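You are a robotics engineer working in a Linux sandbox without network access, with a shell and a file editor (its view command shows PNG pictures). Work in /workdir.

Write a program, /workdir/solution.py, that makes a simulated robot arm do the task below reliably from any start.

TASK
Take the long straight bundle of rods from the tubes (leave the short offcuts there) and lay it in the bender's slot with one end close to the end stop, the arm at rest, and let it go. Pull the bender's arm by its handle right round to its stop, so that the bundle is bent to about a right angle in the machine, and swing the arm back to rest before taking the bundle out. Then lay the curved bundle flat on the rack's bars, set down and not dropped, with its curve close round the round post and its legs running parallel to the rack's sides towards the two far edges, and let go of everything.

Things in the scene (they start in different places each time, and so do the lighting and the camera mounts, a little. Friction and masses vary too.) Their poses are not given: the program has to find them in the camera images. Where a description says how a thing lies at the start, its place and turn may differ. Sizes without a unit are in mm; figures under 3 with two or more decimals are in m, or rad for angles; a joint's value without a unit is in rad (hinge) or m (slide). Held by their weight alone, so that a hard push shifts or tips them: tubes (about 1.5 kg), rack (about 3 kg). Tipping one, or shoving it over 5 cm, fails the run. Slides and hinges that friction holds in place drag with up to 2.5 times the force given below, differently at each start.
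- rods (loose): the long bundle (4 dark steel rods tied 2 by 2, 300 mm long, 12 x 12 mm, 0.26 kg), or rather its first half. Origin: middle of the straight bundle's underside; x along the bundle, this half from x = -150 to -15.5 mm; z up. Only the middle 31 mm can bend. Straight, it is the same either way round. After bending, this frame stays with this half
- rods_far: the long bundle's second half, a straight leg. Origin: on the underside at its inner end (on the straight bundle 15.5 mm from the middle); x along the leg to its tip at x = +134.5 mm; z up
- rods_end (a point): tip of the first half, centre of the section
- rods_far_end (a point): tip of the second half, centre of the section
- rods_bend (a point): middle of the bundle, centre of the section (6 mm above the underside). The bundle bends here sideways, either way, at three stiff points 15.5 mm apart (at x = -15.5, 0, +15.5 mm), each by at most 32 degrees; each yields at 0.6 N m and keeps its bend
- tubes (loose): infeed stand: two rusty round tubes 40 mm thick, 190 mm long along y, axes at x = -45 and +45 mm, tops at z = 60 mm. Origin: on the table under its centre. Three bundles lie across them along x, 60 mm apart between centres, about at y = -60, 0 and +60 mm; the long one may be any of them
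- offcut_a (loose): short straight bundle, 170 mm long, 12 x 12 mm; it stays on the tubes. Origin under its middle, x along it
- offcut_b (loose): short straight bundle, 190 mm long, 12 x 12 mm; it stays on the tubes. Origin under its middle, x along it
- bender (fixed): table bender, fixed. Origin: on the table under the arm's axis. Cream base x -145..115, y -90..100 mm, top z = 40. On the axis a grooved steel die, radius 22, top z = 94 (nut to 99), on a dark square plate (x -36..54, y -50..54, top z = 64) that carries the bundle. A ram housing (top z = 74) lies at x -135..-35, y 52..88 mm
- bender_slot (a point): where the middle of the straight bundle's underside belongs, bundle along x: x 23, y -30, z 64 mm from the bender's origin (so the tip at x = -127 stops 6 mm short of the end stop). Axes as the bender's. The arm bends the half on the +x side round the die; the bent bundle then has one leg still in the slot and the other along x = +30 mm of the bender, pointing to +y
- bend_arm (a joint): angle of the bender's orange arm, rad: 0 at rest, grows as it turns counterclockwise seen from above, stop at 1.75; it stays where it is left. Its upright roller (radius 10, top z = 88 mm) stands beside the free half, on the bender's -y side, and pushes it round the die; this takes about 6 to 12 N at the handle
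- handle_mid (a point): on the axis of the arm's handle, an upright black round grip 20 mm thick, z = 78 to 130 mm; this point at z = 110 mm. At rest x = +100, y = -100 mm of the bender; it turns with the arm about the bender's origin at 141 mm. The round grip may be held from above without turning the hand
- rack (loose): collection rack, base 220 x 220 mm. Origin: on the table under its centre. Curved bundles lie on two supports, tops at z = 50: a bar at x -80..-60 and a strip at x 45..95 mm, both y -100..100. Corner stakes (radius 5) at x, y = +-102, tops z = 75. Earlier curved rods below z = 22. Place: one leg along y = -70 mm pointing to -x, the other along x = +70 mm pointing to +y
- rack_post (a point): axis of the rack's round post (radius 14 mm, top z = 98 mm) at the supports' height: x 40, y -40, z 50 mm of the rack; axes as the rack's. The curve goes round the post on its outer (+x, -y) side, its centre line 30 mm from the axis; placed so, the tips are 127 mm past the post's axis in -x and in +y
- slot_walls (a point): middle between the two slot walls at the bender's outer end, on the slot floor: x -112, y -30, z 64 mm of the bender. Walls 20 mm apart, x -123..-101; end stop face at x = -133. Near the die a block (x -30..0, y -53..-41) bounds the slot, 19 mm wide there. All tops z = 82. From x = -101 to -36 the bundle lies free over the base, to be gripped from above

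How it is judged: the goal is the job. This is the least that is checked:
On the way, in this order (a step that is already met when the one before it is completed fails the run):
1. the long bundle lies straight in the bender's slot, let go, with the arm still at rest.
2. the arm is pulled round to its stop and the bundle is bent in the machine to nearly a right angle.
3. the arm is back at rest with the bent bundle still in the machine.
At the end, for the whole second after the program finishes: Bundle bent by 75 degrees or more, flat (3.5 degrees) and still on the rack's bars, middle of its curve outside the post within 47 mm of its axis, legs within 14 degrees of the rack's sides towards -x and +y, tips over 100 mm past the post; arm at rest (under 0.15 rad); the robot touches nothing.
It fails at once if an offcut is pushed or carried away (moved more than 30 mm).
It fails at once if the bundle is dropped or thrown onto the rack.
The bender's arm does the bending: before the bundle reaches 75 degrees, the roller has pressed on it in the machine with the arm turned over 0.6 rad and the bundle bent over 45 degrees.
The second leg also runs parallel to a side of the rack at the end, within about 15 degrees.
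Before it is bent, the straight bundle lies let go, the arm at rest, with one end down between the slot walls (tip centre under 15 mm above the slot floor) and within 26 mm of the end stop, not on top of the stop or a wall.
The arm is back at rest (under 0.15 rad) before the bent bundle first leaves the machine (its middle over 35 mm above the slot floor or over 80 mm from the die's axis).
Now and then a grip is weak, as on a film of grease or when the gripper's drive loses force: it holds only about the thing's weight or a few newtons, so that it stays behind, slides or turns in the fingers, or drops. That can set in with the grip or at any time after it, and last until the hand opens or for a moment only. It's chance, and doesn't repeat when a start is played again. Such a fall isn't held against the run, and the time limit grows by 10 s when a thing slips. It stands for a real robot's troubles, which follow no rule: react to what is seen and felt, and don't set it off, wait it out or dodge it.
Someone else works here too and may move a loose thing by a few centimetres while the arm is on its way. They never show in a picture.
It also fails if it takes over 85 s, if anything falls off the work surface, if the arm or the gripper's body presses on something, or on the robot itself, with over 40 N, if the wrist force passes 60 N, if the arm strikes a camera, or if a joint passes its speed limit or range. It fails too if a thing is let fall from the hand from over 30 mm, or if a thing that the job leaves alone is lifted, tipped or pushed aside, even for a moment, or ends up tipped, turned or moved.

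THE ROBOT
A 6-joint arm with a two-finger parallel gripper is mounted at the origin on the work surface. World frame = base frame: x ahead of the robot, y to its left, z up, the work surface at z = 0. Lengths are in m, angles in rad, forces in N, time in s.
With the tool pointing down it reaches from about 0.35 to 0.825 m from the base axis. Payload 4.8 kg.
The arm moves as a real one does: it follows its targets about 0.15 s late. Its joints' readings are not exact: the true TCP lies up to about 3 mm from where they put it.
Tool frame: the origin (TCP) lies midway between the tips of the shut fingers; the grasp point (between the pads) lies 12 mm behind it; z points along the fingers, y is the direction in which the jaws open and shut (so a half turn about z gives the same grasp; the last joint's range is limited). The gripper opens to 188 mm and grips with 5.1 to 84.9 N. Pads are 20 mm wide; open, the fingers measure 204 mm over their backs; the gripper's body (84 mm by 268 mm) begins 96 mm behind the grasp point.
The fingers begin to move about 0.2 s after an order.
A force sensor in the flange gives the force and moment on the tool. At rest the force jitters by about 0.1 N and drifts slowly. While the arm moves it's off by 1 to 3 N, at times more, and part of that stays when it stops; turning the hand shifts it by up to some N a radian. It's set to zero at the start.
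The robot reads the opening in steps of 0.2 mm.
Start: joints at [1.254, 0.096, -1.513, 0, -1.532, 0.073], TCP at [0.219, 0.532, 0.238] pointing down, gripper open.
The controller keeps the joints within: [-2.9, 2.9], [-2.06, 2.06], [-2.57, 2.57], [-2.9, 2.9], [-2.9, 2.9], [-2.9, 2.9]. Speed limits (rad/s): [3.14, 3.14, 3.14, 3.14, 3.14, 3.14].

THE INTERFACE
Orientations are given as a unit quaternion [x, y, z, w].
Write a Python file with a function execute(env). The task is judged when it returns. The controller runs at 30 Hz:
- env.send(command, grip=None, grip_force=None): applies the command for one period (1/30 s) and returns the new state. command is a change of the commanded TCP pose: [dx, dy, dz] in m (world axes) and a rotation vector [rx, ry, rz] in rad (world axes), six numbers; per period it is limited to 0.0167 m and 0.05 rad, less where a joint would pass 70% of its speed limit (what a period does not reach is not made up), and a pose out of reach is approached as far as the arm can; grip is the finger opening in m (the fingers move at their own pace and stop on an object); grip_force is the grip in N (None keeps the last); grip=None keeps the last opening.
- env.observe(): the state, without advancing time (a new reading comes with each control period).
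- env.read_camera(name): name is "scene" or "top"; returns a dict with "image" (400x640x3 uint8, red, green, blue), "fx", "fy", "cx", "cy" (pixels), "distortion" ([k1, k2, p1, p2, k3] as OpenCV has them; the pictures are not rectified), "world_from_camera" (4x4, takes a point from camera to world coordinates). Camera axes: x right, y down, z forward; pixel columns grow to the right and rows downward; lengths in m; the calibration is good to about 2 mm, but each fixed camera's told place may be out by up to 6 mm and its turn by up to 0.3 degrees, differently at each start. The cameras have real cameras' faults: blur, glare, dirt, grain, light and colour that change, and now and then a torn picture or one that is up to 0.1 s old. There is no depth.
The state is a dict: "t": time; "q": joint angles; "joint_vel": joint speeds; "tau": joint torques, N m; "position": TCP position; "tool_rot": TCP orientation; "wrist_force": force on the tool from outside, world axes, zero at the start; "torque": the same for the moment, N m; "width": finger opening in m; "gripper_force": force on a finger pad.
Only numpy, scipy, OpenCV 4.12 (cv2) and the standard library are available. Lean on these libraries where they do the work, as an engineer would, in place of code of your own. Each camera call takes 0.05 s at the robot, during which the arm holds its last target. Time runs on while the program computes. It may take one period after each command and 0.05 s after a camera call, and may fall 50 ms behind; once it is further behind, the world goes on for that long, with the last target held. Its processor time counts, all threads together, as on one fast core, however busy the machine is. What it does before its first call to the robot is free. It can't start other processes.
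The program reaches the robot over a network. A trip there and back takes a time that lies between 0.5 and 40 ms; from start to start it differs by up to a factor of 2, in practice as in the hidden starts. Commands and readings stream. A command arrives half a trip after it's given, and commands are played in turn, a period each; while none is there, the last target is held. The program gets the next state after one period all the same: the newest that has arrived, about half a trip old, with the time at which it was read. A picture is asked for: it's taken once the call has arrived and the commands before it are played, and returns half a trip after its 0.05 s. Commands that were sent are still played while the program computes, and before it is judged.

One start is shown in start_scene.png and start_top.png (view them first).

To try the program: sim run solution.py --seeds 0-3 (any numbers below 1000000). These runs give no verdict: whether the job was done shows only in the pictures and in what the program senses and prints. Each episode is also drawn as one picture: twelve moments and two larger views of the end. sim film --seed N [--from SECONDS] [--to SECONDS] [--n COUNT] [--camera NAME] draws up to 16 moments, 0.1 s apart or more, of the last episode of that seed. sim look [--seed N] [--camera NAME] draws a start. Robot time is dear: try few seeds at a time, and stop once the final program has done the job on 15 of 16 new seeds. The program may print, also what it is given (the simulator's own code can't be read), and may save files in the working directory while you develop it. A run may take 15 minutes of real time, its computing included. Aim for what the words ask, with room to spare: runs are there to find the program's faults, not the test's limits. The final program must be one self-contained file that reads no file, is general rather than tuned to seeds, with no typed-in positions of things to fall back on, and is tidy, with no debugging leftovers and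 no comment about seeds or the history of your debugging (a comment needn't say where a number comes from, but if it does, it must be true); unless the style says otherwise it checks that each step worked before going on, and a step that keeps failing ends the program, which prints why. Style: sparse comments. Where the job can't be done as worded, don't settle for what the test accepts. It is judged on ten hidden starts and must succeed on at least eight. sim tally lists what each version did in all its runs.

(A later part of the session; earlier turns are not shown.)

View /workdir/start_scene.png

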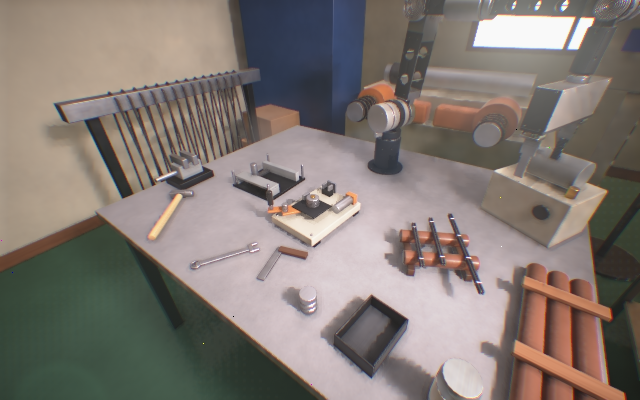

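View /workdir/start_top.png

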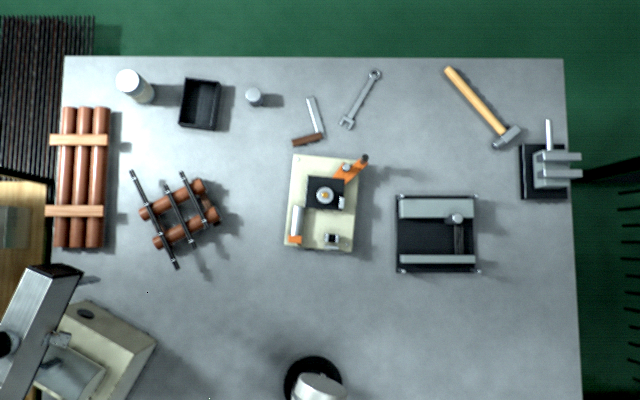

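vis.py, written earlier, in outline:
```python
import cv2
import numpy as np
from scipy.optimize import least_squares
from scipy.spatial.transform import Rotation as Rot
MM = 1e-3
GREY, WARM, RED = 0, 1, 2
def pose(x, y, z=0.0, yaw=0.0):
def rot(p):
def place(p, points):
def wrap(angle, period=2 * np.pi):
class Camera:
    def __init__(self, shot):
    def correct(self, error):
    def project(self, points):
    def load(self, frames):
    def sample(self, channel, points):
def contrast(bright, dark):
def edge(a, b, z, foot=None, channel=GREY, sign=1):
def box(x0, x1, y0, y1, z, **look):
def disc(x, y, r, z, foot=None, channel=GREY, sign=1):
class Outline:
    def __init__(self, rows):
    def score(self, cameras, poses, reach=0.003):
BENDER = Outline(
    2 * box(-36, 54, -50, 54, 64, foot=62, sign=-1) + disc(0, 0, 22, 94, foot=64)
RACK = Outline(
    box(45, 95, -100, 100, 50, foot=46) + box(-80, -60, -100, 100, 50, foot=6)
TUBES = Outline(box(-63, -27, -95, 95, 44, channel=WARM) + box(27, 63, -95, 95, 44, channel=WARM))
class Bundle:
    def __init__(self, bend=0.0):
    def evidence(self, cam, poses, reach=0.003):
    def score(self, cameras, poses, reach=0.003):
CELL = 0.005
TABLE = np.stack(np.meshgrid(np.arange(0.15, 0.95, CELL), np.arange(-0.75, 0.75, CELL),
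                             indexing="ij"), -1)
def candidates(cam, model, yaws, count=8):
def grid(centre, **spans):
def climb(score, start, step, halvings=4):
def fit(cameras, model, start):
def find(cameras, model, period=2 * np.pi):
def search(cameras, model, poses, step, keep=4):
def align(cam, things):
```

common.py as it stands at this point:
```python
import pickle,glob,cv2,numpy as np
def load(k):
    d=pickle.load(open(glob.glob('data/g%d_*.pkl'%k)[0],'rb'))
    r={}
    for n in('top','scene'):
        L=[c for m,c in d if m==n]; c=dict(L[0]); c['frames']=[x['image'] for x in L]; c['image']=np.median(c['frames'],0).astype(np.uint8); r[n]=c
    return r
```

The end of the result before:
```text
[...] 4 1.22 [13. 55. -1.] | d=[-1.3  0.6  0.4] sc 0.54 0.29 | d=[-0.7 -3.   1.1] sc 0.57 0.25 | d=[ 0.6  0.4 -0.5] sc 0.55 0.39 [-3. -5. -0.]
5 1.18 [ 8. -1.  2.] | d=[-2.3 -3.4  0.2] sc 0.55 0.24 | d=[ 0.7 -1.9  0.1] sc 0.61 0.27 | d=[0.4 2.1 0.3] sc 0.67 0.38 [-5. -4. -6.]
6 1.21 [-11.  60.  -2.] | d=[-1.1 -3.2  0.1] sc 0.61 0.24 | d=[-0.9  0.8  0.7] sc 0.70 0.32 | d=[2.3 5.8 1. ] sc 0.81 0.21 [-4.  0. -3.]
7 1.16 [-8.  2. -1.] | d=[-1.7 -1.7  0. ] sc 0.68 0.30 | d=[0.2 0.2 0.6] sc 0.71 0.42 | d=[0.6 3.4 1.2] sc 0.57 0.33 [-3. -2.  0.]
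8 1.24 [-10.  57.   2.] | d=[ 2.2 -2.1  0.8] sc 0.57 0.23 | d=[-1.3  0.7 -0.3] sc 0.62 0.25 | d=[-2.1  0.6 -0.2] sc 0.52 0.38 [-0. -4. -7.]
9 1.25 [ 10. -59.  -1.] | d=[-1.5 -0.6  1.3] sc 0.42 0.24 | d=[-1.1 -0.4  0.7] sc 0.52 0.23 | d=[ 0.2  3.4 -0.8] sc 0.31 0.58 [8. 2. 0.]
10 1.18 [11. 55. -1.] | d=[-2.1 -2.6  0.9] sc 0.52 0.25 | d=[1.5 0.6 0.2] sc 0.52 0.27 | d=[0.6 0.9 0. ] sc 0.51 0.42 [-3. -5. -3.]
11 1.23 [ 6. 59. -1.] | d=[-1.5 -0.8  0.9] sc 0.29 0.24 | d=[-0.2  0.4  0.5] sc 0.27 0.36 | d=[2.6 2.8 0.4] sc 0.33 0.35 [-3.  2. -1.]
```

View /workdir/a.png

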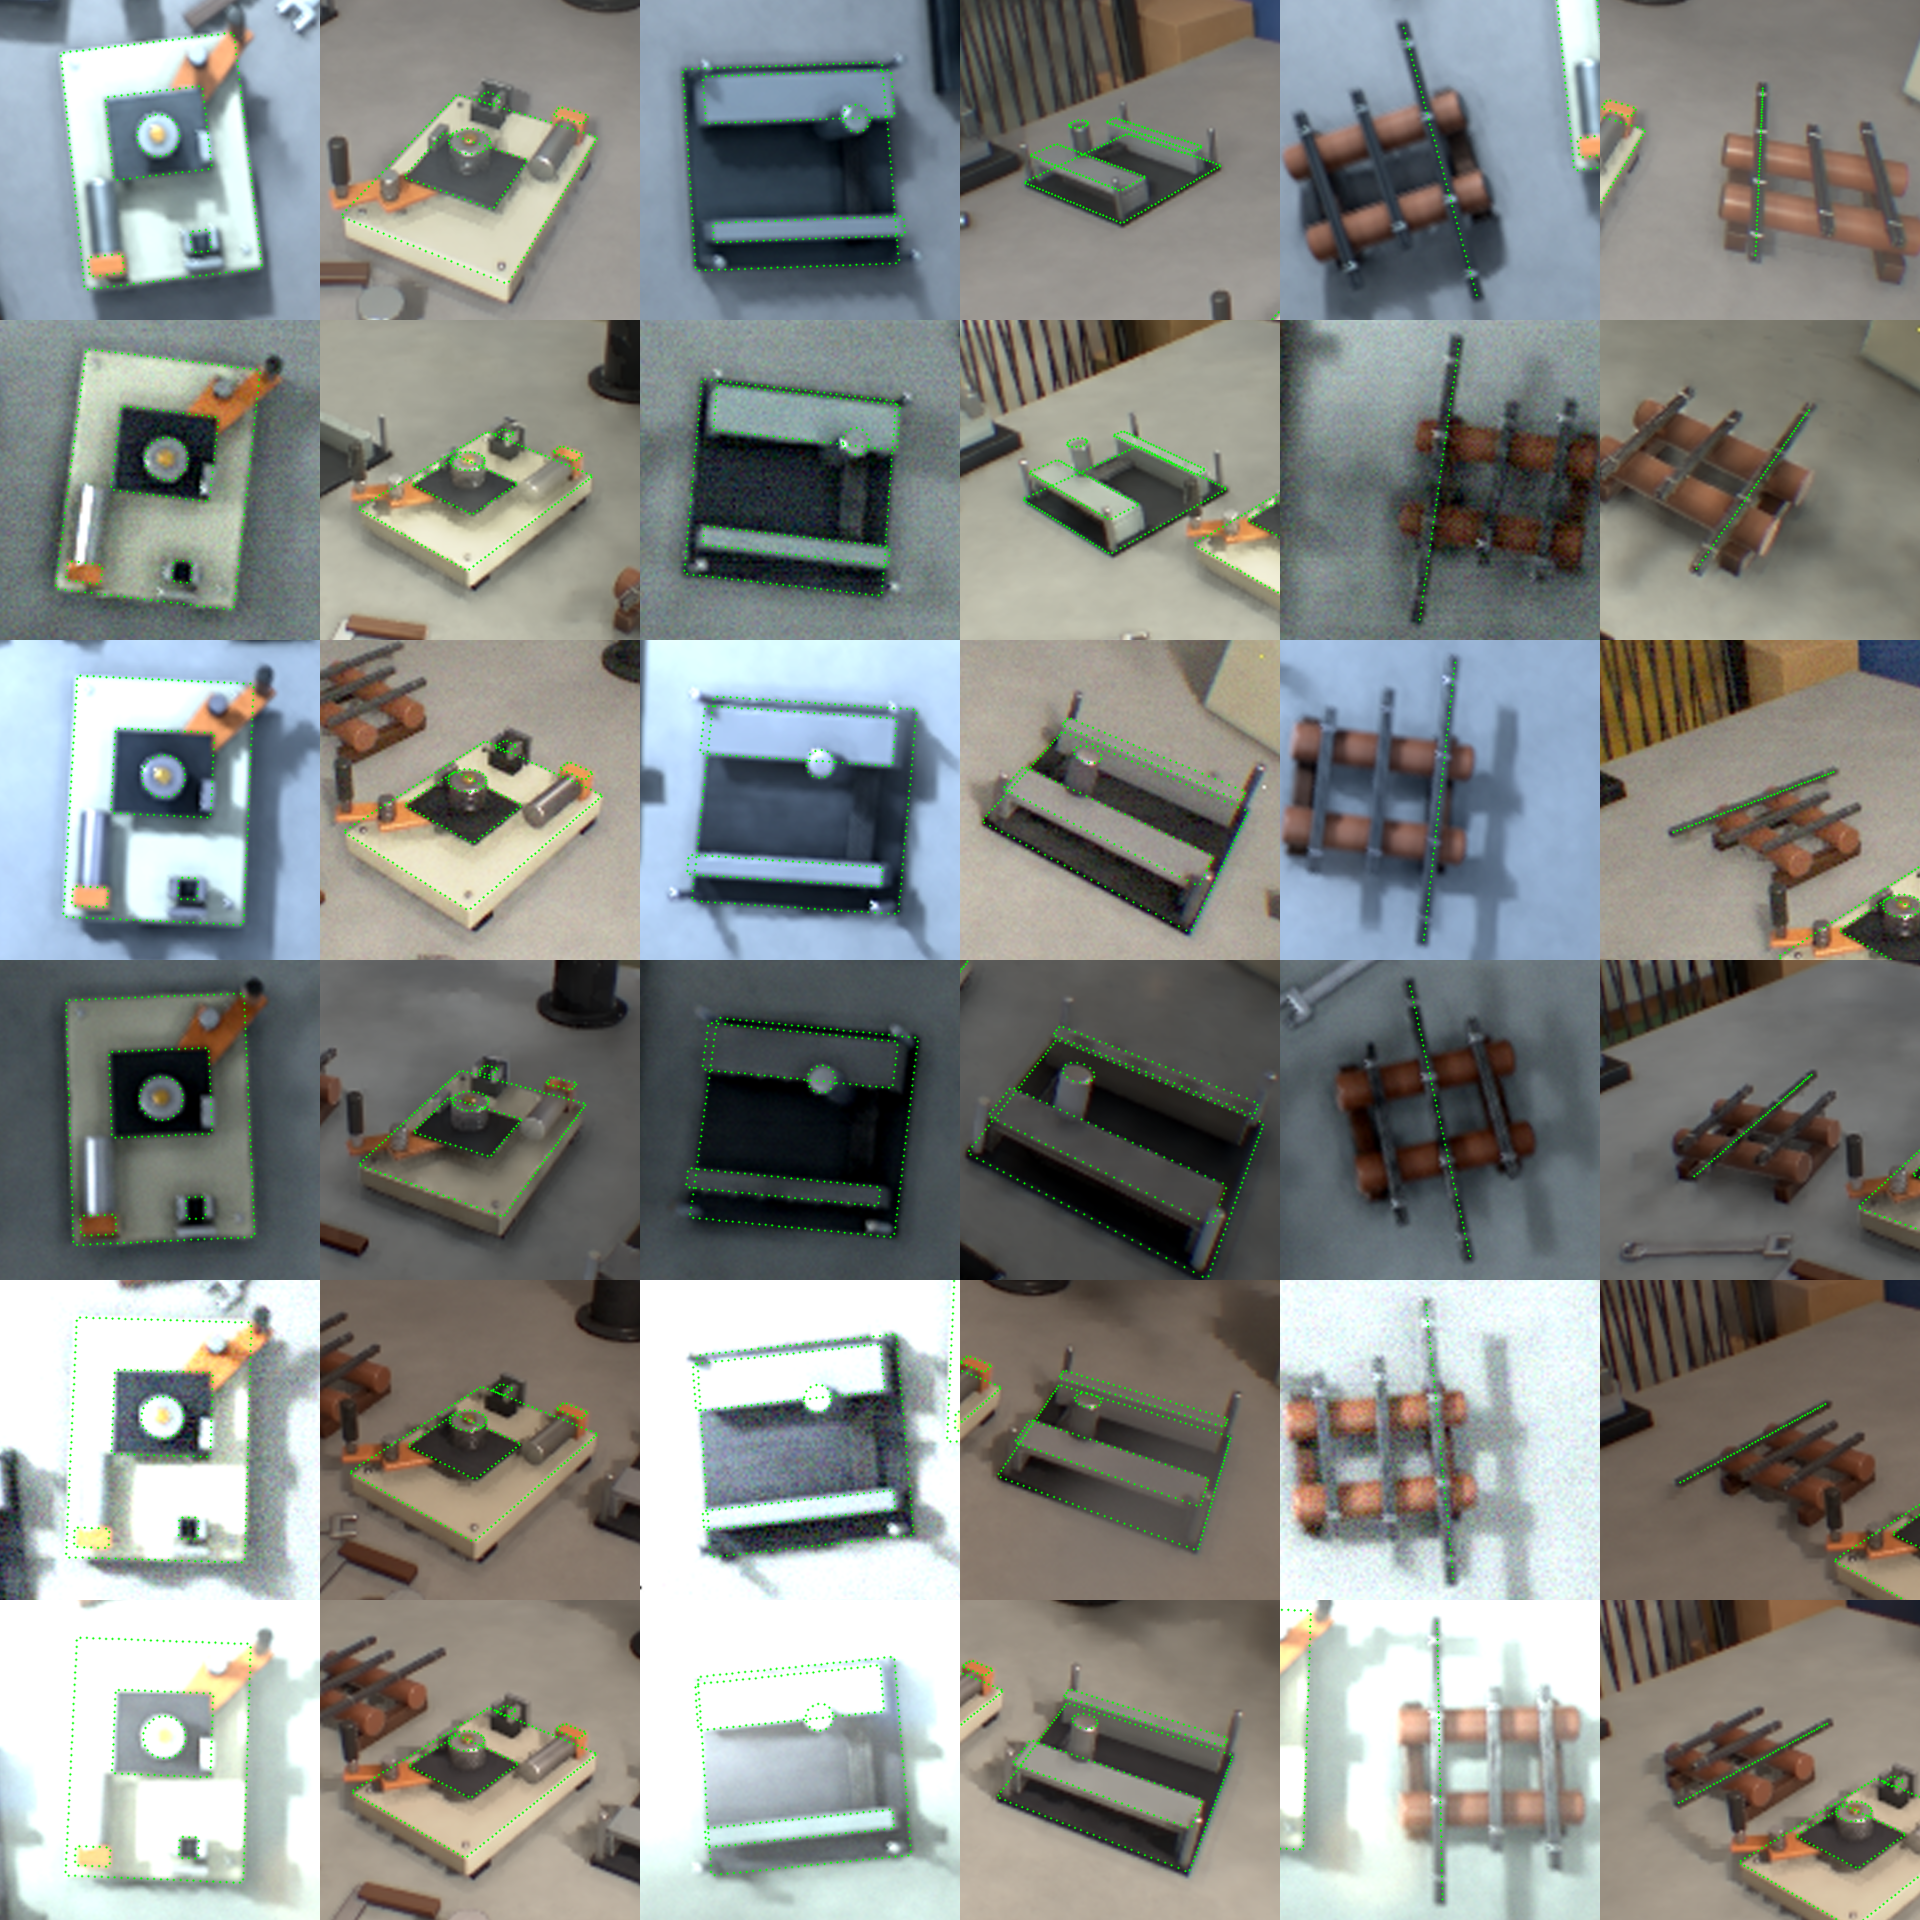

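```bash
cd /workdir; cat > arm.py <<'E'
from vis import *
DT = 1 / 30
DOWN = Rot.from_euler("x", np.pi)

def compose(a, b):
    return np.r_[place(a, b[:3]), (rot(a) * rot(b)).as_euler("ZYX")]

class Arm:
    def __init__(self, env):
        self.env = env
        self.state = env.observe()
        self.target = self.pose()
        self.log=[]; self.tag=''
    def pose(self):
        return np.r_[self.state["position"], (Rot.from_quat(self.state["tool_rot"]) * DOWN).as_euler("ZYX")]
    def step(self, target=None, **grip):
        target = self.target if target is None else target
        turn = (rot(target) * rot(self.target).inv()).as_rotvec()
        self.state = self.env.send(np.r_[target[:3] - self.target[:3], turn], **grip)
        self.target = np.array(target)
        self.log.append((self.tag,self.target,self.pose(),self.state))
    def wait(self,s,**g):
        for i in range(round(s/DT)): self.step(**g)
    def move(self, goal, speed=0.4, stop=None):
        start=self.target; d=goal-start
        L=np.linalg.norm(d[:3]);A=np.linalg.norm(d[3:])
        T=max(1.57*L/speed,1.57*A/1.3,np.sqrt(4.9*L/1.5),np.sqrt(4.9*A/5),DT)
        n=int(np.ceil(T/DT))
        for i in range(1,n+1):
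            self.step(start+d*(1-np.cos(np.pi*i/n))/2)
            if stop and stop(): return True
E
cat > e1.py <<'E'
import sys,pickle,os; sys.path.insert(0,'/workdir')
from arm import *
np.set_printoptions(suppress=True,linewidth=200,precision=2)
def execute(env):
    a=Arm(env)
    sh=[env.read_camera('top') for i in range(3)]; c=Camera(sh[0]); c.load([s['image'] for s in sh])
    b=fit([c],BENDER,find([c],BENDER))[0]; print(b*1e3, env.observe()['t'])
    at=lambda x,y,z,yaw=0: compose(b,pose(x*MM,y*MM,z*MM,yaw))
    def rep(n): print(n,'t',round(a.state['t'],2),'err',(a.pose()-a.target)*1e3,'F',a.state['wrist_force'],'w',a.state['width'],a.state['gripper_force'])
    a.step(grip=.075,grip_force=8)
    a.tag='go';a.move(at(0,0,200));a.move(at(0,0,110));a.wait(.7);rep('hover')
    a.tag='down';a.move(at(0,0,88),.05);a.wait(.5);rep('down')
    a.tag='py';a.wait(1.2,grip=0.03);rep('py');a.wait(.6,grip=.075)
    a.tag='rot';a.move(at(0,0,110));a.move(at(0,0,110,np.pi/2));a.move(at(0,0,88,np.pi/2),.05);a.wait(.5);rep('down')
    a.tag='px';a.wait(1.2,grip=0.03);rep('px');a.wait(.6,grip=.075)
    a.tag='rot2';a.move(at(0,0,110,np.pi/2));a.move(at(-112,-30,110));a.move(at(-112,-30,74),.05);a.wait(.5);rep('down')
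    a.tag='pw';a.wait(1.2,grip=0.02);rep('pw');a.wait(.6,grip=.075)
    a.tag='z0';a.move(at(-112,-30,110));a.step(grip=0.0);a.move(at(35,30,110));a.wait(.3);a.move(at(35,30,72));a.wait(.5);f=a.state['wrist_force'][2]
    a.tag='z'
    for i in range(45):
        a.step(a.target-pose(0,0,.0004))
        if a.state['wrist_force'][2]-f>4:break
    rep('z');a.wait(.5);rep('z');a.move(at(35,30,120))
    pickle.dump((b,a.log),open('/workdir/data/e1_%d.pkl'%(b[0]*1e4),'wb'))
E
sim run e1.py --seeds 0-1; python3 -c "import matplotlib; print('mpl')"
```

```text
seed 0: ran (24.18 s, 0.25 s of it while the program computed)
  peaks (forces smoothed over 0.04 s; joint_speed as a share of its limit): {'wrist_N': 25.46, 'joint_speed': 0.42}
  printed:
    [ 600.94  -72.12    0.   -123.44    0.      0.  ] 0.4333
    hover t 4.57 err [-2.38  6.64 -0.41 10.17 -2.35  8.74] F [  1.6   -4.78 -15.82] w 0.075032 0.0
    down t 5.77 err [-2.48  6.61 -0.43  9.89 -2.25  8.64] F [  1.38  -5.25 -15.96] w 0.075032 0.0
    py t 6.97 err [-3.49 -1.15 -0.41 16.78 -1.43 -5.83] F [  0.89 -15.2  -18.74] w 0.043491999999999996 7.997828274965286
    down t 10.97 err [-2.5   7.   -0.51 13.8  -9.27  6.93] F [ -8.42   3.05 -15.13] w 0.075032 0.0
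    px t 12.17 err [-5.02  7.25 -0.6  10.2  -8.81 13.74] F [ -8.01   2.99 -15.87] w 0.043325999999999996 7.995555102825165
    down t 16.6 err [-1.92  7.69 -0.06 10.64 -3.22  9.58] F [  1.09  -5.08 -15.27] w 0.075032 0.0
    pw t 17.8 err [-2.97 -2.16 -0.12  9.26 -3.36 -7.18] F [  1.54 -17.23 -20.  ] w 0.036022 7.997404374182224
    z t 21.9 err [-2.33  7.59  4.1   9.23 -1.72  8.61] F [  1.36  -4.13 -10.11] w 0.000498 2.862279564142227
    z t 22.4 err [-2.38  7.59  4.04  9.44 -1.41  8.32] F [ 1.37 -4.06 -5.99] w 0.000498 4.857621710409532
seed 1: ran (23.57 s, 0.24 s of it while the program computed)
  peaks (forces smoothed over 0.04 s; joint_speed as a share of its limit): {'wrist_N': 25.35, 'joint_speed': 0.42}
  printed:
    [600.5  117.38   0.   100.35   0.     0.  ] 0.425
    hover t 3.96 err [-3.95  6.18 -0.52 12.54 -2.12  8.63] F [-10.92   3.   -15.96] w 0.075032 0.0
    down t 5.16 err [-4.04  6.04 -0.4  12.21 -2.    8.38] F [-11.14   1.84 -14.77] w 0.075032 0.15038555022329092
    py t 6.36 err [-2.61 -5.01 -0.84  5.72 -0.76 -9.83] F [ -7.6  -12.99 -19.89] w 0.051626 7.9994237422943115
    down t 10.36 err [-3.46  5.18 -0.01 11.45 -9.39  6.79] F [ -3.57   4.9  -15.85] w 0.075032 0.0
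    px t 11.56 err [  1.06   5.62   0.    11.23 -10.94  -4.73] F [  9.     7.49 -21.34] w 0.041333999999999996 7.8484066016972065
    down t 15.99 err [-3.93  6.21  0.75  5.66 -1.56 10.42] F [-11.72   1.84 -16.08] w 0.075032 0.0
    pw t 17.19 err [-2.72 -5.12  0.49  7.87 -0.25 -9.97] F [ -8.13 -13.39 -20.43] w 0.045815999999999996 7.994110286235809
    z t 21.29 err [-3.86  5.65  4.07  5.67 -0.96  7.77] F [-10.53   2.2  -11.68] w 0.000498 1.5557536482810974
    z t 21.79 err [-3.88  5.66  4.02  5.86 -0.74  7.52] F [-10.91   2.49  -6.2 ] w 0.000498 4.7640878381900365
seed 0 drawn, picture: /workdir/pics/film_14_0.png
seed 1 drawn, picture: /workdir/pics/film_14_1.png
2 run
Traceback (most recent call last):
  File "<string>", line 1, in <module>
    import matplotlib; print('mpl')
    ^^^^^^^^^^^^^^^^^
ModuleNotFoundError: No module named 'matplotlib'
```

```bash
cd /workdir; cat > pl.py <<'E'
import pickle,sys,numpy as np
np.set_printoptions(suppress=True,linewidth=220,precision=1,floatmode='fixed')
b,log=pickle.load(open(sys.argv[1],'rb'))
t0,t1,k=map(float,sys.argv[2:5])
for tag,tg,p,s in log[::int(k)]:
    if t0<=s['t']<=t1: print(tag,'%.2f'%s['t'],tg[:3]*1e3,(p-tg)*1e3,s['wrist_force'],s['torque']*10,'%.1f %.1f'%(s['width']*1e3,s['gripper_force']))
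E
f=$(ls data/e1_6005* data/e1_6004* 2>/dev/null); python3 pl.py $f 0 0.8 1;python3 pl.py $f 0.8 11 3; python3 pl.py $f 20.2 23 2
```

View /workdir/pics/film_14_1.png

```text
 0.46 [220.2 530.6 237.0] [-0.0 -0.0  0.0 -0.0  0.0 -0.3] [ 0.0 -0.1 -0.1] [ 0.1 -0.6 -0.2] 188.1 8.1
go 0.49 [220.4 530.4 237.0] [-0.2  0.2  0.1  0.5 -0.0 -0.3] [ 0.3 -0.1 -0.1] [ 0.2 -0.6 -0.3] 188.1 8.1
go 0.53 [221.1 529.7 236.9] [-0.9  0.9  0.1  2.3  0.1 -0.3] [0.4 0.1 0.0] [ 0.2 -0.6 -0.2] 188.1 8.1
go 0.56 [222.1 528.6 236.8] [-1.9  2.0  0.2  5.3  0.1 -0.3] [0.2 0.2 0.3] [ 0.2 -0.7 -0.2] 188.1 8.1
go 0.59 [223.6 527.0 236.7] [-3.4  3.6  0.4  9.4  0.1 -0.3] [0.1 0.0 0.1] [ 0.3 -0.5 -0.2] 188.1 8.1
go 0.62 [225.4 525.0 236.5] [-5.2  5.6  0.5 14.7  0.1 -0.3] [ 0.5  0.4 -0.1] [ 0.4 -0.8 -0.2] 188.1 8.1
go 0.66 [227.7 522.5 236.3] [-7.8  8.2  0.8 21.1 -0.5  0.6] [-1.0  1.1 -3.1] [1.0 1.9 0.1] 187.2 5.4
go 0.69 [230.4 519.6 236.0] [-12.5  11.9   0.4  27.9  -1.7   7.5] [-3.6  1.7 -5.5] [0.9 2.1 0.0] 182.9 5.6
go 0.72 [233.4 516.3 235.7] [-16.0  15.2  -0.4  36.5  -2.8   8.9] [ -3.6   5.7 -15.4] [ 2.6 -3.1  0.1] 176.6 0.0
go 0.76 [236.9 512.5 235.4] [-20.5  17.0  -2.1  46.3   1.6   9.7] [ -7.6   4.0 -18.3] [0.1 1.3 0.1] 169.5 0.0
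go 0.79 [240.7 508.3 235.0] [-24.7  19.3  -3.1  56.1   4.1   9.8] [ -7.9   4.4 -16.9] [0.2 0.9 0.1] 161.8 0.0
go 0.86 [249.5 498.8 234.2] [-28.4  23.4  -2.7  70.3   4.3   9.9] [ -5.7   3.2 -15.7] [-0.4 -1.8  0.3] 146.1 0.0
go 0.96 [265.4 481.6 232.6] [-34.0  29.5  -2.3  86.0   4.5  10.3] [ -7.2   4.0 -16.7] [0.5 0.9 0.2] 122.0 0.0
go 1.06 [284.0 461.3 230.8] [-38.3  35.0  -1.6  99.7   4.5   9.6] [ -7.0   2.6 -15.6] [-0.1 -0.6  0.3] 97.8 0.0
go 1.16 [305.2 438.3 228.8] [-42.1  40.1  -1.0 111.9   4.3   9.3] [ -7.2   2.5 -16.5] [ 0.0 -0.6  0.2] 78.7 0.0
go 1.26 [328.4 413.0 226.5] [-45.3  44.5  -0.5 122.4   4.2   9.0] [ -6.5   3.6 -15.9] [-0.3 -0.7  0.2] 75.5 0.0
go 1.36 [353.3 386.0 224.1] [-47.7  48.2  -0.1 130.8   4.1   8.6] [ -7.0   3.0 -15.2] [-0.3 -0.7  0.3] 75.0 0.0
go 1.46 [379.3 357.8 221.5] [-49.4  51.0   0.2 137.2   4.1   8.2] [ -7.3   3.7 -16.6] [-0.6 -0.6  0.4] 75.0 0.0
go 1.56 [405.9 328.8 218.9] [-50.2  53.1   0.5 141.1   3.9   7.9] [ -7.8   2.6 -15.5] [-0.4 -0.9  0.2] 75.0 0.0
go 1.66 [432.6 299.8 216.3] [-50.2  54.2   0.6 142.6   3.7   7.5] [ -8.1   3.3 -17.1] [-0.5 -1.0  0.1] 75.0 0.0
go 1.76 [458.9 271.3 213.8] [-49.6  54.2   2.6 141.8  -0.2   7.4] [ -8.8   1.9 -13.6] [-0.3 -1.4 -0.0] 75.0 0.0
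go 1.86 [484.2 243.8 211.3] [-50.4  51.9   0.1 138.6   5.5   7.3] [ -9.5   2.2 -14.4] [-0.9 -0.8  0.2] 75.0 0.0
go 1.96 [508.0 217.9 209.0] [-48.5  50.2  -0.0 133.1   5.9   7.1] [ -9.1   2.0 -15.9] [-0.7 -1.1  0.1] 75.0 0.0
go 2.06 [529.9 194.1 206.9] [-45.5  47.7  -0.3 125.3   5.9   7.0] [-10.4   1.6 -16.3] [-0.9 -0.9 -0.0] 75.0 0.0
go 2.16 [549.5 172.8 205.0] [-41.5  43.9  -0.7 114.3   5.5   7.1] [ -9.7   2.4 -16.8] [-0.7 -0.8  0.2] 75.0 0.0
go 2.26 [566.3 154.6 203.3] [-36.2  38.2  -1.1  99.2   4.4   7.2] [ -9.0   3.0 -16.2] [-0.8 -1.1  0.2] 75.0 0.0
go 2.36 [580.0 139.7 202.0] [-31.0  31.7  -1.7  83.0   4.6   7.1] [-10.4   1.9 -15.6] [-1.0 -1.0 -0.1] 75.0 0.0
go 2.46 [590.3 128.4 201.0] [-25.8  26.1  -2.2  68.5   4.6   6.9] [-10.7   0.4 -16.3] [-2.1 -1.5 -0.2] 75.0 0.0
go 2.56 [597.2 121.0 200.3] [-20.3  20.2  -2.9  52.9   4.6   7.0] [-10.4   2.5 -16.3] [-1.2 -1.2 -0.1] 75.0 0.0
go 2.66 [600.3 117.6 200.0] [-14.4  13.9  -3.5  36.4   4.4   7.0] [-10.9   1.4 -15.6] [-1.4 -1.1 -0.1] 75.0 0.0
go 2.76 [600.5 117.4 197.0] [-9.2  8.3 -1.0 21.8  4.2  7.0] [-11.0   1.6 -15.6] [-1.3 -1.2 -0.2] 75.0 0.0
go 2.86 [600.5 117.4 182.1] [-6.8  6.1 12.5 15.8  3.5  7.2] [-11.6   2.2 -16.1] [-1.0 -0.6 -0.1] 75.0 0.0
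go 2.96 [600.5 117.4 159.2] [-3.8  6.2 29.9 14.2 -3.0  8.1] [-12.0   1.8 -12.7] [-0.9 -0.8 -0.1] 75.0 0.0
go 3.06 [600.5 117.4 134.9] [-3.1  6.2 36.4 13.7 -3.8  8.3] [-11.6   1.8 -14.8] [-0.9 -0.6 -0.2] 75.0 0.0
go 3.16 [600.5 117.4 116.7] [-3.3  6.1 32.0 13.3 -2.7  8.1] [-10.4   1.3 -16.0] [-0.8 -0.7 -0.2] 75.0 0.0
go 3.26 [600.5 117.4 110.0] [-4.0  6.2 17.8 12.8 -1.0  8.5] [-10.7   2.5 -17.2] [-0.7 -0.6 -0.1] 75.0 0.0
go 3.36 [600.5 117.4 110.0] [-4.6  6.0  4.9 12.6  0.3  8.3] [-12.2   2.6 -17.2] [-0.7 -0.8 -0.0] 75.0 0.0
go 3.46 [600.5 117.4 110.0] [-4.3  6.1  0.8 12.6 -0.8  8.4] [-11.4   2.1 -15.3] [-0.9 -0.6 -0.3] 75.0 0.0
go 3.56 [600.5 117.4 110.0] [-4.1  6.1 -0.2 12.6 -1.6  8.5] [-10.7   2.7 -16.0] [-0.8 -0.7 -0.1] 75.0 0.0
go 3.66 [600.5 117.4 110.0] [-4.0  6.2 -0.5 12.5 -1.9  8.6] [-10.8   2.6 -16.1] [-0.8 -0.7 -0.1] 75.0 0.0
go 3.76 [600.5 117.4 110.0] [-4.0  6.2 -0.5 12.5 -2.1  8.6] [-10.8   2.7 -16.3] [-0.8 -0.6  0.1] 75.0 0.0
go 3.86 [600.5 117.4 110.0] [-4.0  6.2 -0.5 12.5 -2.1  8.6] [-10.7   3.0 -16.1] [-0.9 -0.6  0.1] 75.0 0.0
go 3.96 [600.5 117.4 110.0] [-4.0  6.2 -0.5 12.5 -2.1  8.6] [-10.9   3.0 -16.0] [-0.9 -0.6  0.1] 75.0 0.0
down 4.06 [600.5 117.4 108.9] [-3.9  6.2  0.6 12.5 -2.2  8.6] [-10.7   3.0 -16.0] [-0.8 -0.5  0.0] 75.0 0.0
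down 4.16 [600.5 117.4 105.9] [-3.8  6.2  3.3 12.5 -2.6  8.7] [-11.1   2.8 -15.6] [-0.8 -0.5 -0.1] 75.0 0.0
down 4.26 [600.5 117.4 101.4] [-3.9  6.2  5.5 12.5 -2.5  8.7] [-11.1   2.0 -15.6] [-0.8 -0.6 -0.1] 75.0 0.0
down 4.36 [600.5 117.4  96.6] [-3.9  6.2  6.9 12.5 -2.4  8.7] [-11.6   2.7 -15.9] [-0.8 -0.5 -0.1] 75.0 0.0
down 4.46 [600.5 117.4  92.1] [-3.9  6.2  6.8 12.3 -2.2  8.6] [-11.5   1.6 -15.5] [-0.8 -0.8 -0.2] 75.0 0.0
down 4.56 [600.5 117.4  89.1] [-4.0  6.1  5.3 12.3 -2.1  8.6] [-11.1   2.5 -15.9] [-0.8 -0.6 -0.1] 75.0 0.0
down 4.66 [600.5 117.4  88.0] [-4.1  6.1  2.6 12.2 -1.9  8.5] [-11.4   1.8 -15.8] [-0.9 -0.7 -0.2] 75.0 0.0
down 4.76 [600.5 117.4  88.0] [-4.1  6.0  0.5 12.2 -1.8  8.4] [-11.2   2.0 -15.3] [-1.8 -0.9 -0.2] 75.0 0.2
down 4.86 [600.5 117.4  88.0] [-4.1  6.0 -0.2 12.2 -1.9  8.4] [-11.1   2.2 -14.8] [-1.6 -0.8 -0.2] 75.0 0.1
down 4.96 [600.5 117.4  88.0] [-4.0  6.0 -0.4 12.2 -2.0  8.4] [-11.4   1.9 -14.8] [-1.7 -0.8 -0.1] 75.0 0.1
down 5.06 [600.5 117.4  88.0] [-4.0  6.0 -0.4 12.2 -2.0  8.4] [-11.1   1.9 -14.4] [-1.7 -0.7 -0.1] 75.0 0.2
down 5.16 [600.5 117.4  88.0] [-4.0  6.0 -0.4 12.2 -2.0  8.4] [-11.1   1.8 -14.8] [-1.7 -0.8 -0.3] 75.0 0.2
py 5.26 [600.5 117.4  88.0] [-4.0  6.1 -0.4 12.2 -2.0  8.4] [-11.3   2.1 -14.4] [-1.6 -0.7 -0.1] 75.0 0.2
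py 5.36 [600.5 117.4  88.0] [-4.0  6.1 -0.4 12.2 -2.0  8.4] [-11.2   2.1 -14.6] [-1.7 -0.9  0.0] 75.0 0.2
py 5.46 [600.5 117.4  88.0] [-3.4  0.8 -0.7 10.2 -1.7 -3.0] [ -8.0 -10.3 -20.3] [-29.5  -8.2  -0.4] 63.6 6.4
py 5.56 [600.5 117.4  88.0] [-2.7 -4.1 -0.8  7.1 -0.9 -9.8] [ -6.7 -12.7 -20.2] [-36.5 -10.4  -0.3] 53.5 8.0
py 5.66 [600.5 117.4  88.0] [-2.6 -4.8 -0.8  6.2 -0.9 -9.9] [ -7.6 -13.3 -20.0] [-37.2 -10.3  -0.3] 52.1 8.0
py 5.76 [600.5 117.4  88.0] [-2.6 -4.9 -0.8  5.9 -0.8 -9.8] [ -7.6 -13.0 -19.9] [-36.9 -10.2  -0.4] 51.8 8.0
py 5.86 [600.5 117.4  88.0] [-2.6 -5.0 -0.8  5.8 -0.8 -9.8] [ -7.5 -13.2 -20.0] [-37.0 -10.1  -0.4] 51.6 8.0
py 5.96 [600.5 117.4  88.0] [-2.6 -5.0 -0.8  5.7 -0.8 -9.8] [ -7.6 -13.0 -19.8] [-36.8 -10.1  -0.4] 51.6 8.0
py 6.06 [600.5 117.4  88.0] [-2.6 -5.0 -0.9  5.7 -0.8 -9.8] [ -7.7 -13.2 -20.0] [-36.9 -10.1  -0.3] 51.6 8.0
py 6.16 [600.5 117.4  88.0] [-2.6 -5.0 -0.8  5.7 -0.9 -9.8] [ -7.5 -13.2 -19.9] [-36.8 -10.1  -0.5] 51.6 8.0
py 6.26 [600.5 117.4  88.0] [-2.6 -5.0 -0.9  5.7 -0.7 -9.8] [ -7.8 -13.0 -20.0] [-36.9 -10.1  -0.3] 51.6 8.0
py 6.36 [600.5 117.4  88.0] [-2.6 -5.0 -0.8  5.7 -0.8 -9.8] [ -7.6 -13.0 -19.9] [-36.9 -10.1  -0.2] 51.6 8.0
py 6.46 [600.5 117.4  88.0] [-2.6 -5.0 -0.8  5.7 -0.8 -9.8] [ -8.0 -13.0 -19.7] [-36.9 -10.1  -0.3] 51.6 8.0
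py 6.56 [600.5 117.4  88.0] [-2.6 -5.0 -0.8  5.7 -0.8 -9.8] [ -7.6 -13.4 -19.8] [-36.8 -10.1  -0.5] 51.6 8.0
py 6.66 [600.5 117.4  88.0] [-3.1  0.3 -0.8  5.5 -1.5  1.5] [-11.1   0.4 -13.2] [-6.9 -2.5  0.0] 63.1 1.3
py 6.76 [600.5 117.4  88.0] [-4.8  3.7 -1.6  4.2  1.3  8.7] [-11.6   1.9 -16.5] [-0.5 -0.5 -0.3] 73.5 0.0
py 6.86 [600.5 117.4  88.0] [-5.1  4.2 -1.7  5.2  2.0  8.6] [-11.0   3.0 -17.2] [-0.4 -0.6  0.0] 74.9 0.0
py 6.96 [600.5 117.4  88.0] [-4.9  4.2 -1.4  5.2  1.2  8.7] [-10.8   2.8 -15.8] [-0.5 -0.9 -0.1] 75.0 0.0
rot 7.06 [600.5 117.4  93.5] [-4.7  4.3 -6.7  5.2  0.7  8.7] [-10.4   2.2 -15.4] [-0.7 -0.8 -0.2] 75.0 0.0
rot 7.16 [600.5 117.4 104.5] [ -5.1   4.1 -17.7   5.2   2.0   8.5] [-11.1   2.3 -16.6] [-0.8 -0.9 -0.2] 75.0 0.0
rot 7.26 [600.5 117.4 110.0] [ -6.9   3.6 -19.0   5.2   8.6   7.5] [-11.7   1.7 -17.0] [-1.0 -0.5 -0.2] 75.0 0.0
rot 7.36 [600.5 117.4 110.0] [ -6.2   3.8 -11.3  -5.3   7.2   7.7] [-11.9   1.6 -14.5] [-0.9 -0.7 -0.3] 75.0 0.0
rot 7.46 [600.5 117.4 110.0] [ -5.8   3.9  -8.5 -31.0   6.3   7.9] [-11.7   2.0 -15.6] [-0.9 -0.7 -0.1] 75.0 0.0
rot 7.56 [600.5 117.4 110.0] [ -6.1   3.9  -8.0 -61.6   7.0   7.9] [-11.5   1.9 -15.9] [-0.8 -0.6 -0.1] 75.0 0.0
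rot 7.66 [600.5 117.4 110.0] [ -6.1   3.8  -7.8 -92.8   7.0   8.2] [-11.0   1.4 -16.0] [-0.8 -0.8 -0.1] 75.0 0.0
rot 7.76 [600.5 117.4 110.0] [  -6.1    3.9   -7.6 -121.4    6.7    8.5] [-10.0   1.3 -14.9] [-0.8 -0.9 -0.1] 75.0 0.0
rot 7.86 [600.5 117.4 110.0] [  -6.1    4.1   -7.3 -146.6    6.0    9.5] [-10.2   1.5 -16.3] [-0.8 -0.8 -0.2] 75.0 0.0
rot 7.96 [600.5 117.4 110.0] [  -6.1    4.2   -7.0 -167.7    5.1   10.5] [ -8.7   1.4 -15.6] [-0.9 -1.0 -0.1] 75.0 0.0
rot 8.06 [600.5 117.4 110.0] [  -6.0    4.3   -6.7 -184.1    3.8   11.2] [ -9.8   2.9 -15.9] [-0.8 -0.8  0.2] 75.0 0.0
rot 8.16 [600.5 117.4 110.0] [  -6.0    4.5   -6.3 -195.4    2.5   11.9] [ -7.2   1.9 -16.4] [-0.8 -0.9 -0.0] 75.0 0.0
rot 8.26 [600.5 117.4 110.0] [  -5.8    4.6   -5.8 -201.0    0.9   12.2] [ -8.3   1.2 -16.2] [-0.8 -0.9  0.1] 75.0 0.0
rot 8.36 [600.5 117.4 110.0] [  -5.8    4.6   -5.3 -199.8   -0.6   12.3] [ -7.5   1.3 -16.1] [-0.7 -0.9 -0.1] 75.0 0.0
rot 8.46 [600.5 117.4 110.0] [  -5.6    4.6   -4.8 -191.6   -2.2   12.2] [ -6.4   2.4 -16.1] [-0.6 -1.0  0.2] 75.0 0.0
rot 8.56 [600.5 117.4 110.0] [  -5.6    4.6   -4.4 -177.6   -3.7   11.9] [ -5.8   2.8 -16.1] [-0.9 -1.0  0.0] 75.0 0.0
rot 8.66 [600.5 117.4 110.0] [  -5.4    4.7   -4.0 -161.7   -5.0   11.4] [ -5.3   3.2 -16.6] [-0.9 -0.9  0.1] 75.0 0.0
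rot 8.76 [600.5 117.4 110.0] [  -5.4    4.7   -3.7 -141.1   -6.2   10.9] [ -4.2   3.8 -16.4] [-0.7 -1.1  0.1] 75.0 0.0
rot 8.86 [600.5 117.4 110.0] [  -5.3    4.7   -3.4 -116.4   -7.2   10.3] [ -4.3   3.6 -15.2] [-0.4 -1.0  0.0] 75.0 0.0
rot 8.96 [600.5 117.4 110.0] [ -5.3   4.7  -3.2 -88.3  -8.0   9.7] [ -4.6   4.8 -16.8] [-0.8 -0.9  0.1] 75.0 0.0
rot 9.06 [600.5 117.4 110.0] [ -5.3   4.7  -3.4 -57.2  -8.4   9.8] [ -3.0   4.6 -16.3] [-0.6 -1.1 -0.2] 75.0 0.0
rot 9.16 [600.5 117.4 110.0] [ -5.3   4.7  -3.6 -24.3  -8.8   9.7] [ -3.3   4.3 -15.3] [-0.6 -1.2 -0.2] 75.0 0.0
rot 9.26 [600.5 117.4 108.9] [-5.4  4.7 -2.6 -0.7 -9.0  9.6] [ -3.4   5.4 -15.6] [-0.5 -1.1 -0.0] 75.0 0.0
rot 9.36 [600.5 117.4 105.9] [-5.4  4.7  0.2  7.9 -9.0  9.9] [ -3.6   5.4 -15.7] [-0.6 -1.0 -0.2] 75.0 0.0
rot 9.46 [600.5 117.4 101.4] [-5.5  4.7  3.8 10.5 -8.9 10.9] [ -3.6   5.2 -16.2] [-0.7 -0.9 -0.3] 75.0 0.0
rot 9.56 [600.5 117.4  96.6] [-3.7  5.2  7.0 11.3 -9.4  7.1] [ -3.1   5.5 -14.7] [-0.5 -1.2 -0.2] 75.0 0.0
rot 9.66 [600.5 117.4  92.1] [-3.4  5.2  7.3 11.5 -9.5  6.7] [ -3.3   4.9 -15.1] [-0.5 -1.1 -0.3] 75.0 0.0
rot 9.76 [600.5 117.4  89.1] [-3.5  5.2  5.8 11.5 -9.4  6.8] [ -3.7   5.2 -15.1] [-0.5 -1.1  0.1] 75.0 0.0
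rot 9.86 [600.5 117.4  88.0] [-3.5  5.2  3.1 11.5 -9.4  7.0] [ -3.8   4.9 -16.0] [-0.5 -1.1 -0.1] 75.0 0.0
rot 9.96 [600.5 117.4  88.0] [-3.6  5.1  0.9 11.4 -9.4  7.2] [ -4.0   4.8 -16.3] [-0.6 -1.1 -0.2] 75.0 0.0
rot 10.06 [600.5 117.4  88.0] [-3.5  5.1  0.2 11.4 -9.4  7.0] [ -3.7   5.0 -16.0] [-0.5 -1.2 -0.2] 75.0 0.0
rot 10.16 [600.5 117.4  88.0] [-3.5  5.2  0.0 11.5 -9.4  6.8] [ -3.5   4.6 -15.7] [-0.5 -1.0 -0.3] 75.0 0.0
rot 10.26 [600.5 117.4  88.0] [-3.5  5.2  0.0 11.5 -9.4  6.8] [ -3.4   5.0 -15.9] [-0.7 -1.0 -0.2] 75.0 0.0
rot 10.36 [600.5 117.4  88.0] [-3.5  5.2 -0.0 11.5 -9.4  6.8] [ -3.6   4.9 -15.8] [-0.5 -1.0 -0.1] 75.0 0.0
px 10.46 [600.5 117.4  88.0] [-3.5  5.2 -0.0 11.4 -9.4  6.8] [ -3.5   5.0 -15.8] [-0.5 -1.0 -0.2] 75.0 0.0
px 10.56 [600.5 117.4  88.0] [-3.4  5.2 -0.0 11.5 -9.4  6.7] [ -3.4   4.8 -15.9] [-0.6 -1.0 -0.2] 75.0 0.0
px 10.66 [600.5 117.4  88.0] [-3.5  5.2  0.0 11.5 -9.4  6.8] [ -3.4   5.0 -15.6] [-0.7 -1.1 -0.2] 63.6 0.0
px 10.76 [600.5 117.4  88.0] [  1.0   5.7   0.3  11.9 -10.3  -4.5] [ 14.7   6.4 -25.9] [  2.8 -38.1   0.7] 41.0 7.8
px 10.86 [600.5 117.4  88.0] [  1.1   5.7   0.1  11.5 -10.5  -4.6] [  7.8   6.5 -20.3] [  0.2 -26.2   0.1] 41.3 7.3
px 10.96 [600.5 117.4  88.0] [  1.1   5.6   0.0  11.2 -10.9  -4.7] [  8.1   7.8 -21.2] [  3.8 -27.2   0.8] 41.3 7.7
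z 20.26 [632.3 150.7  70.0] [-3.9  5.7  2.3  5.7 -1.2  8.0] [-11.6   1.5 -16.1] [-0.8 -0.4 -0.3] 0.5 0.0
z 20.32 [632.3 150.7  69.2] [-3.9  5.7  2.5  5.8 -1.1  8.0] [-11.4   1.8 -16.2] [-0.8 -0.6 -0.4] 0.5 0.0
z 20.39 [632.3 150.7  68.4] [-3.9  5.6  2.6  5.7 -1.1  8.0] [-11.0   2.0 -15.9] [-0.8 -0.7 -0.3] 0.5 0.0
z 20.46 [632.3 150.7  67.6] [-4.0  5.6  2.6  5.8 -1.1  7.9] [-11.0   1.9 -16.4] [-0.8 -0.6 -0.2] 0.5 0.0
z 20.52 [632.3 150.7  66.8] [-3.9  5.7  2.6  5.7 -1.1  7.9] [-10.9   1.9 -15.6] [-0.8 -0.9 -0.2] 0.5 0.0
z 20.59 [632.3 150.7  66.0] [-4.0  5.7  2.6  5.7 -1.0  7.9] [-10.9   1.3 -15.3] [-0.8 -0.8 -0.3] 0.5 0.0
z 20.66 [632.3 150.7  65.2] [-3.9  5.7  2.6  5.7 -1.1  7.9] [-11.0   0.9 -15.3] [-0.7 -0.8 -0.4] 0.5 0.0
z 20.73 [632.3 150.7  64.4] [-3.9  5.6  2.6  5.7 -1.1  7.9] [-11.6   1.1 -14.9] [-0.8 -0.8 -0.3] 0.5 0.0
z 20.79 [632.3 150.7  63.6] [-3.9  5.6  2.6  5.7 -1.1  7.9] [-11.5   1.6 -14.7] [-0.9 -0.6 -0.3] 0.5 0.0
z 20.86 [632.3 150.7  62.8] [-3.9  5.6  2.6  5.7 -1.1  7.9] [-11.5   1.2 -15.8] [-0.8 -0.7 -0.3] 0.5 0.0
z 20.93 [632.3 150.7  62.0] [-3.9  5.7  2.6  5.7 -1.1  7.9] [-11.5   1.6 -15.5] [-0.8 -0.8 -0.1] 0.5 0.0
z 20.99 [632.3 150.7  61.2] [-3.9  5.6  2.6  5.7 -1.1  7.9] [-10.9   1.9 -15.7] [-0.8 -0.8 -0.1] 0.5 0.0
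z 21.06 [632.3 150.7  60.4] [-3.9  5.6  2.6  5.6 -1.1  7.9] [-11.3   1.5 -15.3] [-1.0 -0.8 -0.2] 0.5 0.0
z 21.12 [632.3 150.7  59.6] [-3.9  5.6  2.6  5.6 -1.1  7.9] [-11.3   1.5 -15.5] [-0.9 -0.7 -0.3] 0.5 0.0
z 21.19 [632.3 150.7  58.8] [-3.9  5.6  3.0  5.7 -1.1  7.8] [-10.7   1.7 -14.6] [-0.9 -0.4 -0.3] 0.5 0.0
z 21.26 [632.3 150.7  58.0] [-3.9  5.7  3.7  5.6 -1.1  7.8] [-11.0   1.9 -13.5] [-0.8 -0.6 -0.2] 0.5 0.6
z 21.32 [632.3 150.7  57.6] [-3.9  5.7  4.0  5.8 -0.9  7.7] [-11.1   2.3  -8.2] [ 0.3 -0.1 -0.2] 0.5 4.3
z 21.39 [632.3 150.7  57.6] [-3.8  5.6  4.1  5.8 -0.8  7.6] [-11.1   2.0  -8.5] [-0.6 -0.1 -0.2] 0.5 3.2
z 21.46 [632.3 150.7  57.6] [-3.9  5.7  4.1  5.9 -0.9  7.5] [-11.3   2.3  -6.0] [-0.1 -0.2 -0.3] 0.5 4.9
z 21.52 [632.3 150.7  57.6] [-3.8  5.6  4.0  5.8 -0.8  7.5] [-11.1   2.2  -5.7] [-0.3 -0.3 -0.1] 0.5 5.1
z 21.59 [632.3 150.7  57.6] [-3.9  5.6  4.0  5.9 -0.8  7.5] [-10.8   2.2  -6.4] [-0.5 -0.2 -0.2] 0.5 4.4
z 21.66 [632.3 150.7  57.6] [-3.9  5.7  4.0  5.9 -0.8  7.5] [-11.1   2.3  -6.2] [-0.4 -0.1 -0.1] 0.5 4.7
z 21.73 [632.3 150.7  57.6] [-3.9  5.6  4.0  5.9 -0.8  7.5] [-11.3   2.0  -5.8] [-0.3 -0.1 -0.2] 0.5 4.9
z 21.79 [632.3 150.7  57.6] [-3.9  5.7  4.0  5.9 -0.7  7.5] [-10.9   2.5  -6.2] [-0.5 -0.1 -0.2] 0.5 4.8
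z 21.86 [632.3 150.7  60.7] [-3.8  5.6  1.0  5.9 -0.9  7.5] [-11.1   2.5  -6.0] [-0.5 -0.1 -0.1] 0.5 4.7
z 21.93 [632.3 150.7  69.3] [-3.9  5.7 -7.7  5.9 -0.8  7.5] [-11.1   2.1  -6.3] [-0.4 -0.4 -0.2] 0.5 4.7
z 21.99 [632.3 150.7  81.9] [ -3.9   5.6 -20.2   5.9  -0.7   7.5] [-10.9   2.1  -6.8] [-0.4 -1.0 -0.2] 0.5 4.4
z 22.06 [632.3 150.7  95.7] [ -6.1   5.0 -33.1   5.7   5.6   6.7] [-10.6   1.9 -18.5] [-0.9 -0.8  0.0] 0.5 0.0
z 22.12 [632.3 150.7 108.3] [-10.3   3.7 -37.8   5.9  17.9   4.3] [-11.3   2.0 -18.5] [-0.7 -0.4 -0.3] 0.5 0.0
z 22.19 [632.3 150.7 116.9] [ -9.8   3.9 -34.2   6.0  17.3   4.4] [-11.5   2.4 -16.3] [-0.6 -0.7 -0.2] 0.5 0.0
z 22.26 [632.3 150.7 120.0] [ -7.8   4.5 -25.1   6.3  12.1   5.4] [-10.3   2.3 -15.1] [-0.9 -0.7 -0.2] 0.5 0.0
```

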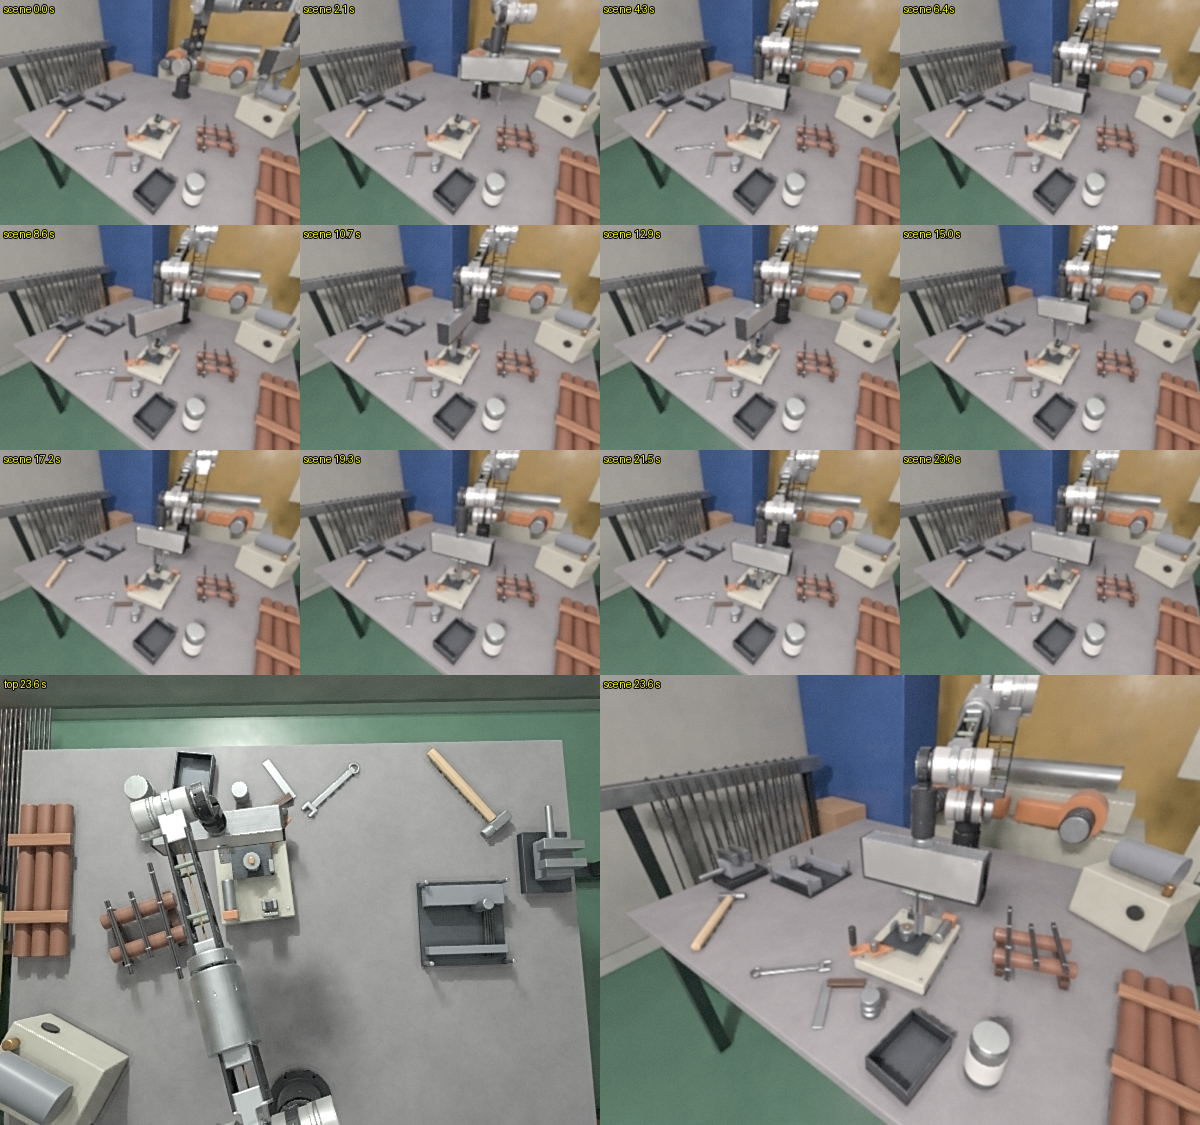

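```bash
cd /workdir; cat > t3.py <<'E'
from common import *; from vis import *
np.set_printoptions(suppress=True,linewidth=200,precision=2)
P={'plate':box(-36,54,-50,54,64,foot=62,sign=-1),'die':disc(0,0,22,94,foot=64),'base':box(-145,115,-90,100,40,foot=8),'orange':box(-135,-115,52,88,74,foot=40,channel=WARM),'floor':box(-123,-101,-40,-20,73,sign=-1),'floor_y':edge((-123,-40),(-101,-40),78,sign=-1)+edge((-101,-20),(-123,-20),78,sign=-1)}
R={n:[] for n in P}
for k in range(12):
    d=load(k); c=Camera(d['top']); c.load(d['top']['frames'])
    p=fit([c],BENDER,find([c],BENDER))[0]
    for n,r in P.items():
        m=Outline(r); q=climb(lambda x:m.score([c],x),p,pose(.001,.001,0,.01 if n in('plate','base') else 0),5)[0]
        R[n].append((q-p)[[0,1,3]]*[1e3,1e3,57.3])
for n,v in R.items(): print(n,np.median(v,0),np.std(v,0),np.array(v)[:,1])
E
python3 t3.py; python3 pl.py data/e1_6009* 21.7 22 2
```

```text
plate [-0.   -1.41  0.36] [0.93 0.73 0.52] [-2.19  0.25 -1.75 -1.06 -1.5  -1.5   0.19 -1.56 -1.31 -0.88 -1.   -2.  ]
die [1.41 0.03 0.  ] [0.68 0.89 0.  ] [ 1.75 -0.69 -0.06  0.75 -0.06  0.88 -0.75  0.13 -0.75  1.88 -0.13  1.13]
base [0.06 0.56 0.18] [0.89 0.47 0.34] [0.38 0.38 1.   1.   0.63 0.25 0.5  0.38 0.75 1.56 0.   1.5 ]
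orange [ 0.38 -0.19  0.  ] [0.74 1.04 0.  ] [ 0.81 -0.25 -0.13 -0.13 -0.75  2.   -0.44  0.38 -0.75 -1.75  0.88 -1.81]
floor [-1.28  0.06  0.  ] [1.8  0.65 0.  ] [-0.38 -0.75  0.13  0.25 -0.75  1.   -1.13  0.5  -0.13  1.06  0.    0.31]
floor_y [-1.5   0.16  0.  ] [0.8  0.41 0.  ] [-0.25 -0.63  0.62  0.13  0.19  0.75 -0.31  0.25  0.31  0.06 -0.5   0.44]
z 21.73 [639.4 -46.7  59.6] [-2.4  7.6  2.6  9.2 -1.8  8.7] [  1.6  -4.5 -16.3] [-3.3 -3.3 -0.9] 0.5 0.0
z 21.80 [639.4 -46.7  58.8] [-2.4  7.6  3.0  9.2 -2.0  8.7] [  1.9  -4.4 -14.8] [-3.2 -3.5 -0.9] 0.5 0.0
z 21.87 [639.4 -46.7  58.0] [-2.3  7.6  3.7  9.2 -1.9  8.6] [  2.0  -4.5 -12.7] [-2.8 -2.6 -0.8] 0.5 0.8
z 21.93 [639.4 -46.7  57.6] [-2.4  7.6  4.0  9.3 -1.6  8.5] [ 1.6 -4.1 -7.0] [-2.0 -3.0 -0.8] 0.5 4.9
z 22.00 [639.4 -46.7  57.6] [-2.4  7.6  4.0  9.4 -1.4  8.4] [ 1.3 -4.2 -7.8] [-2.9 -2.9 -0.9] 0.5 3.5
```

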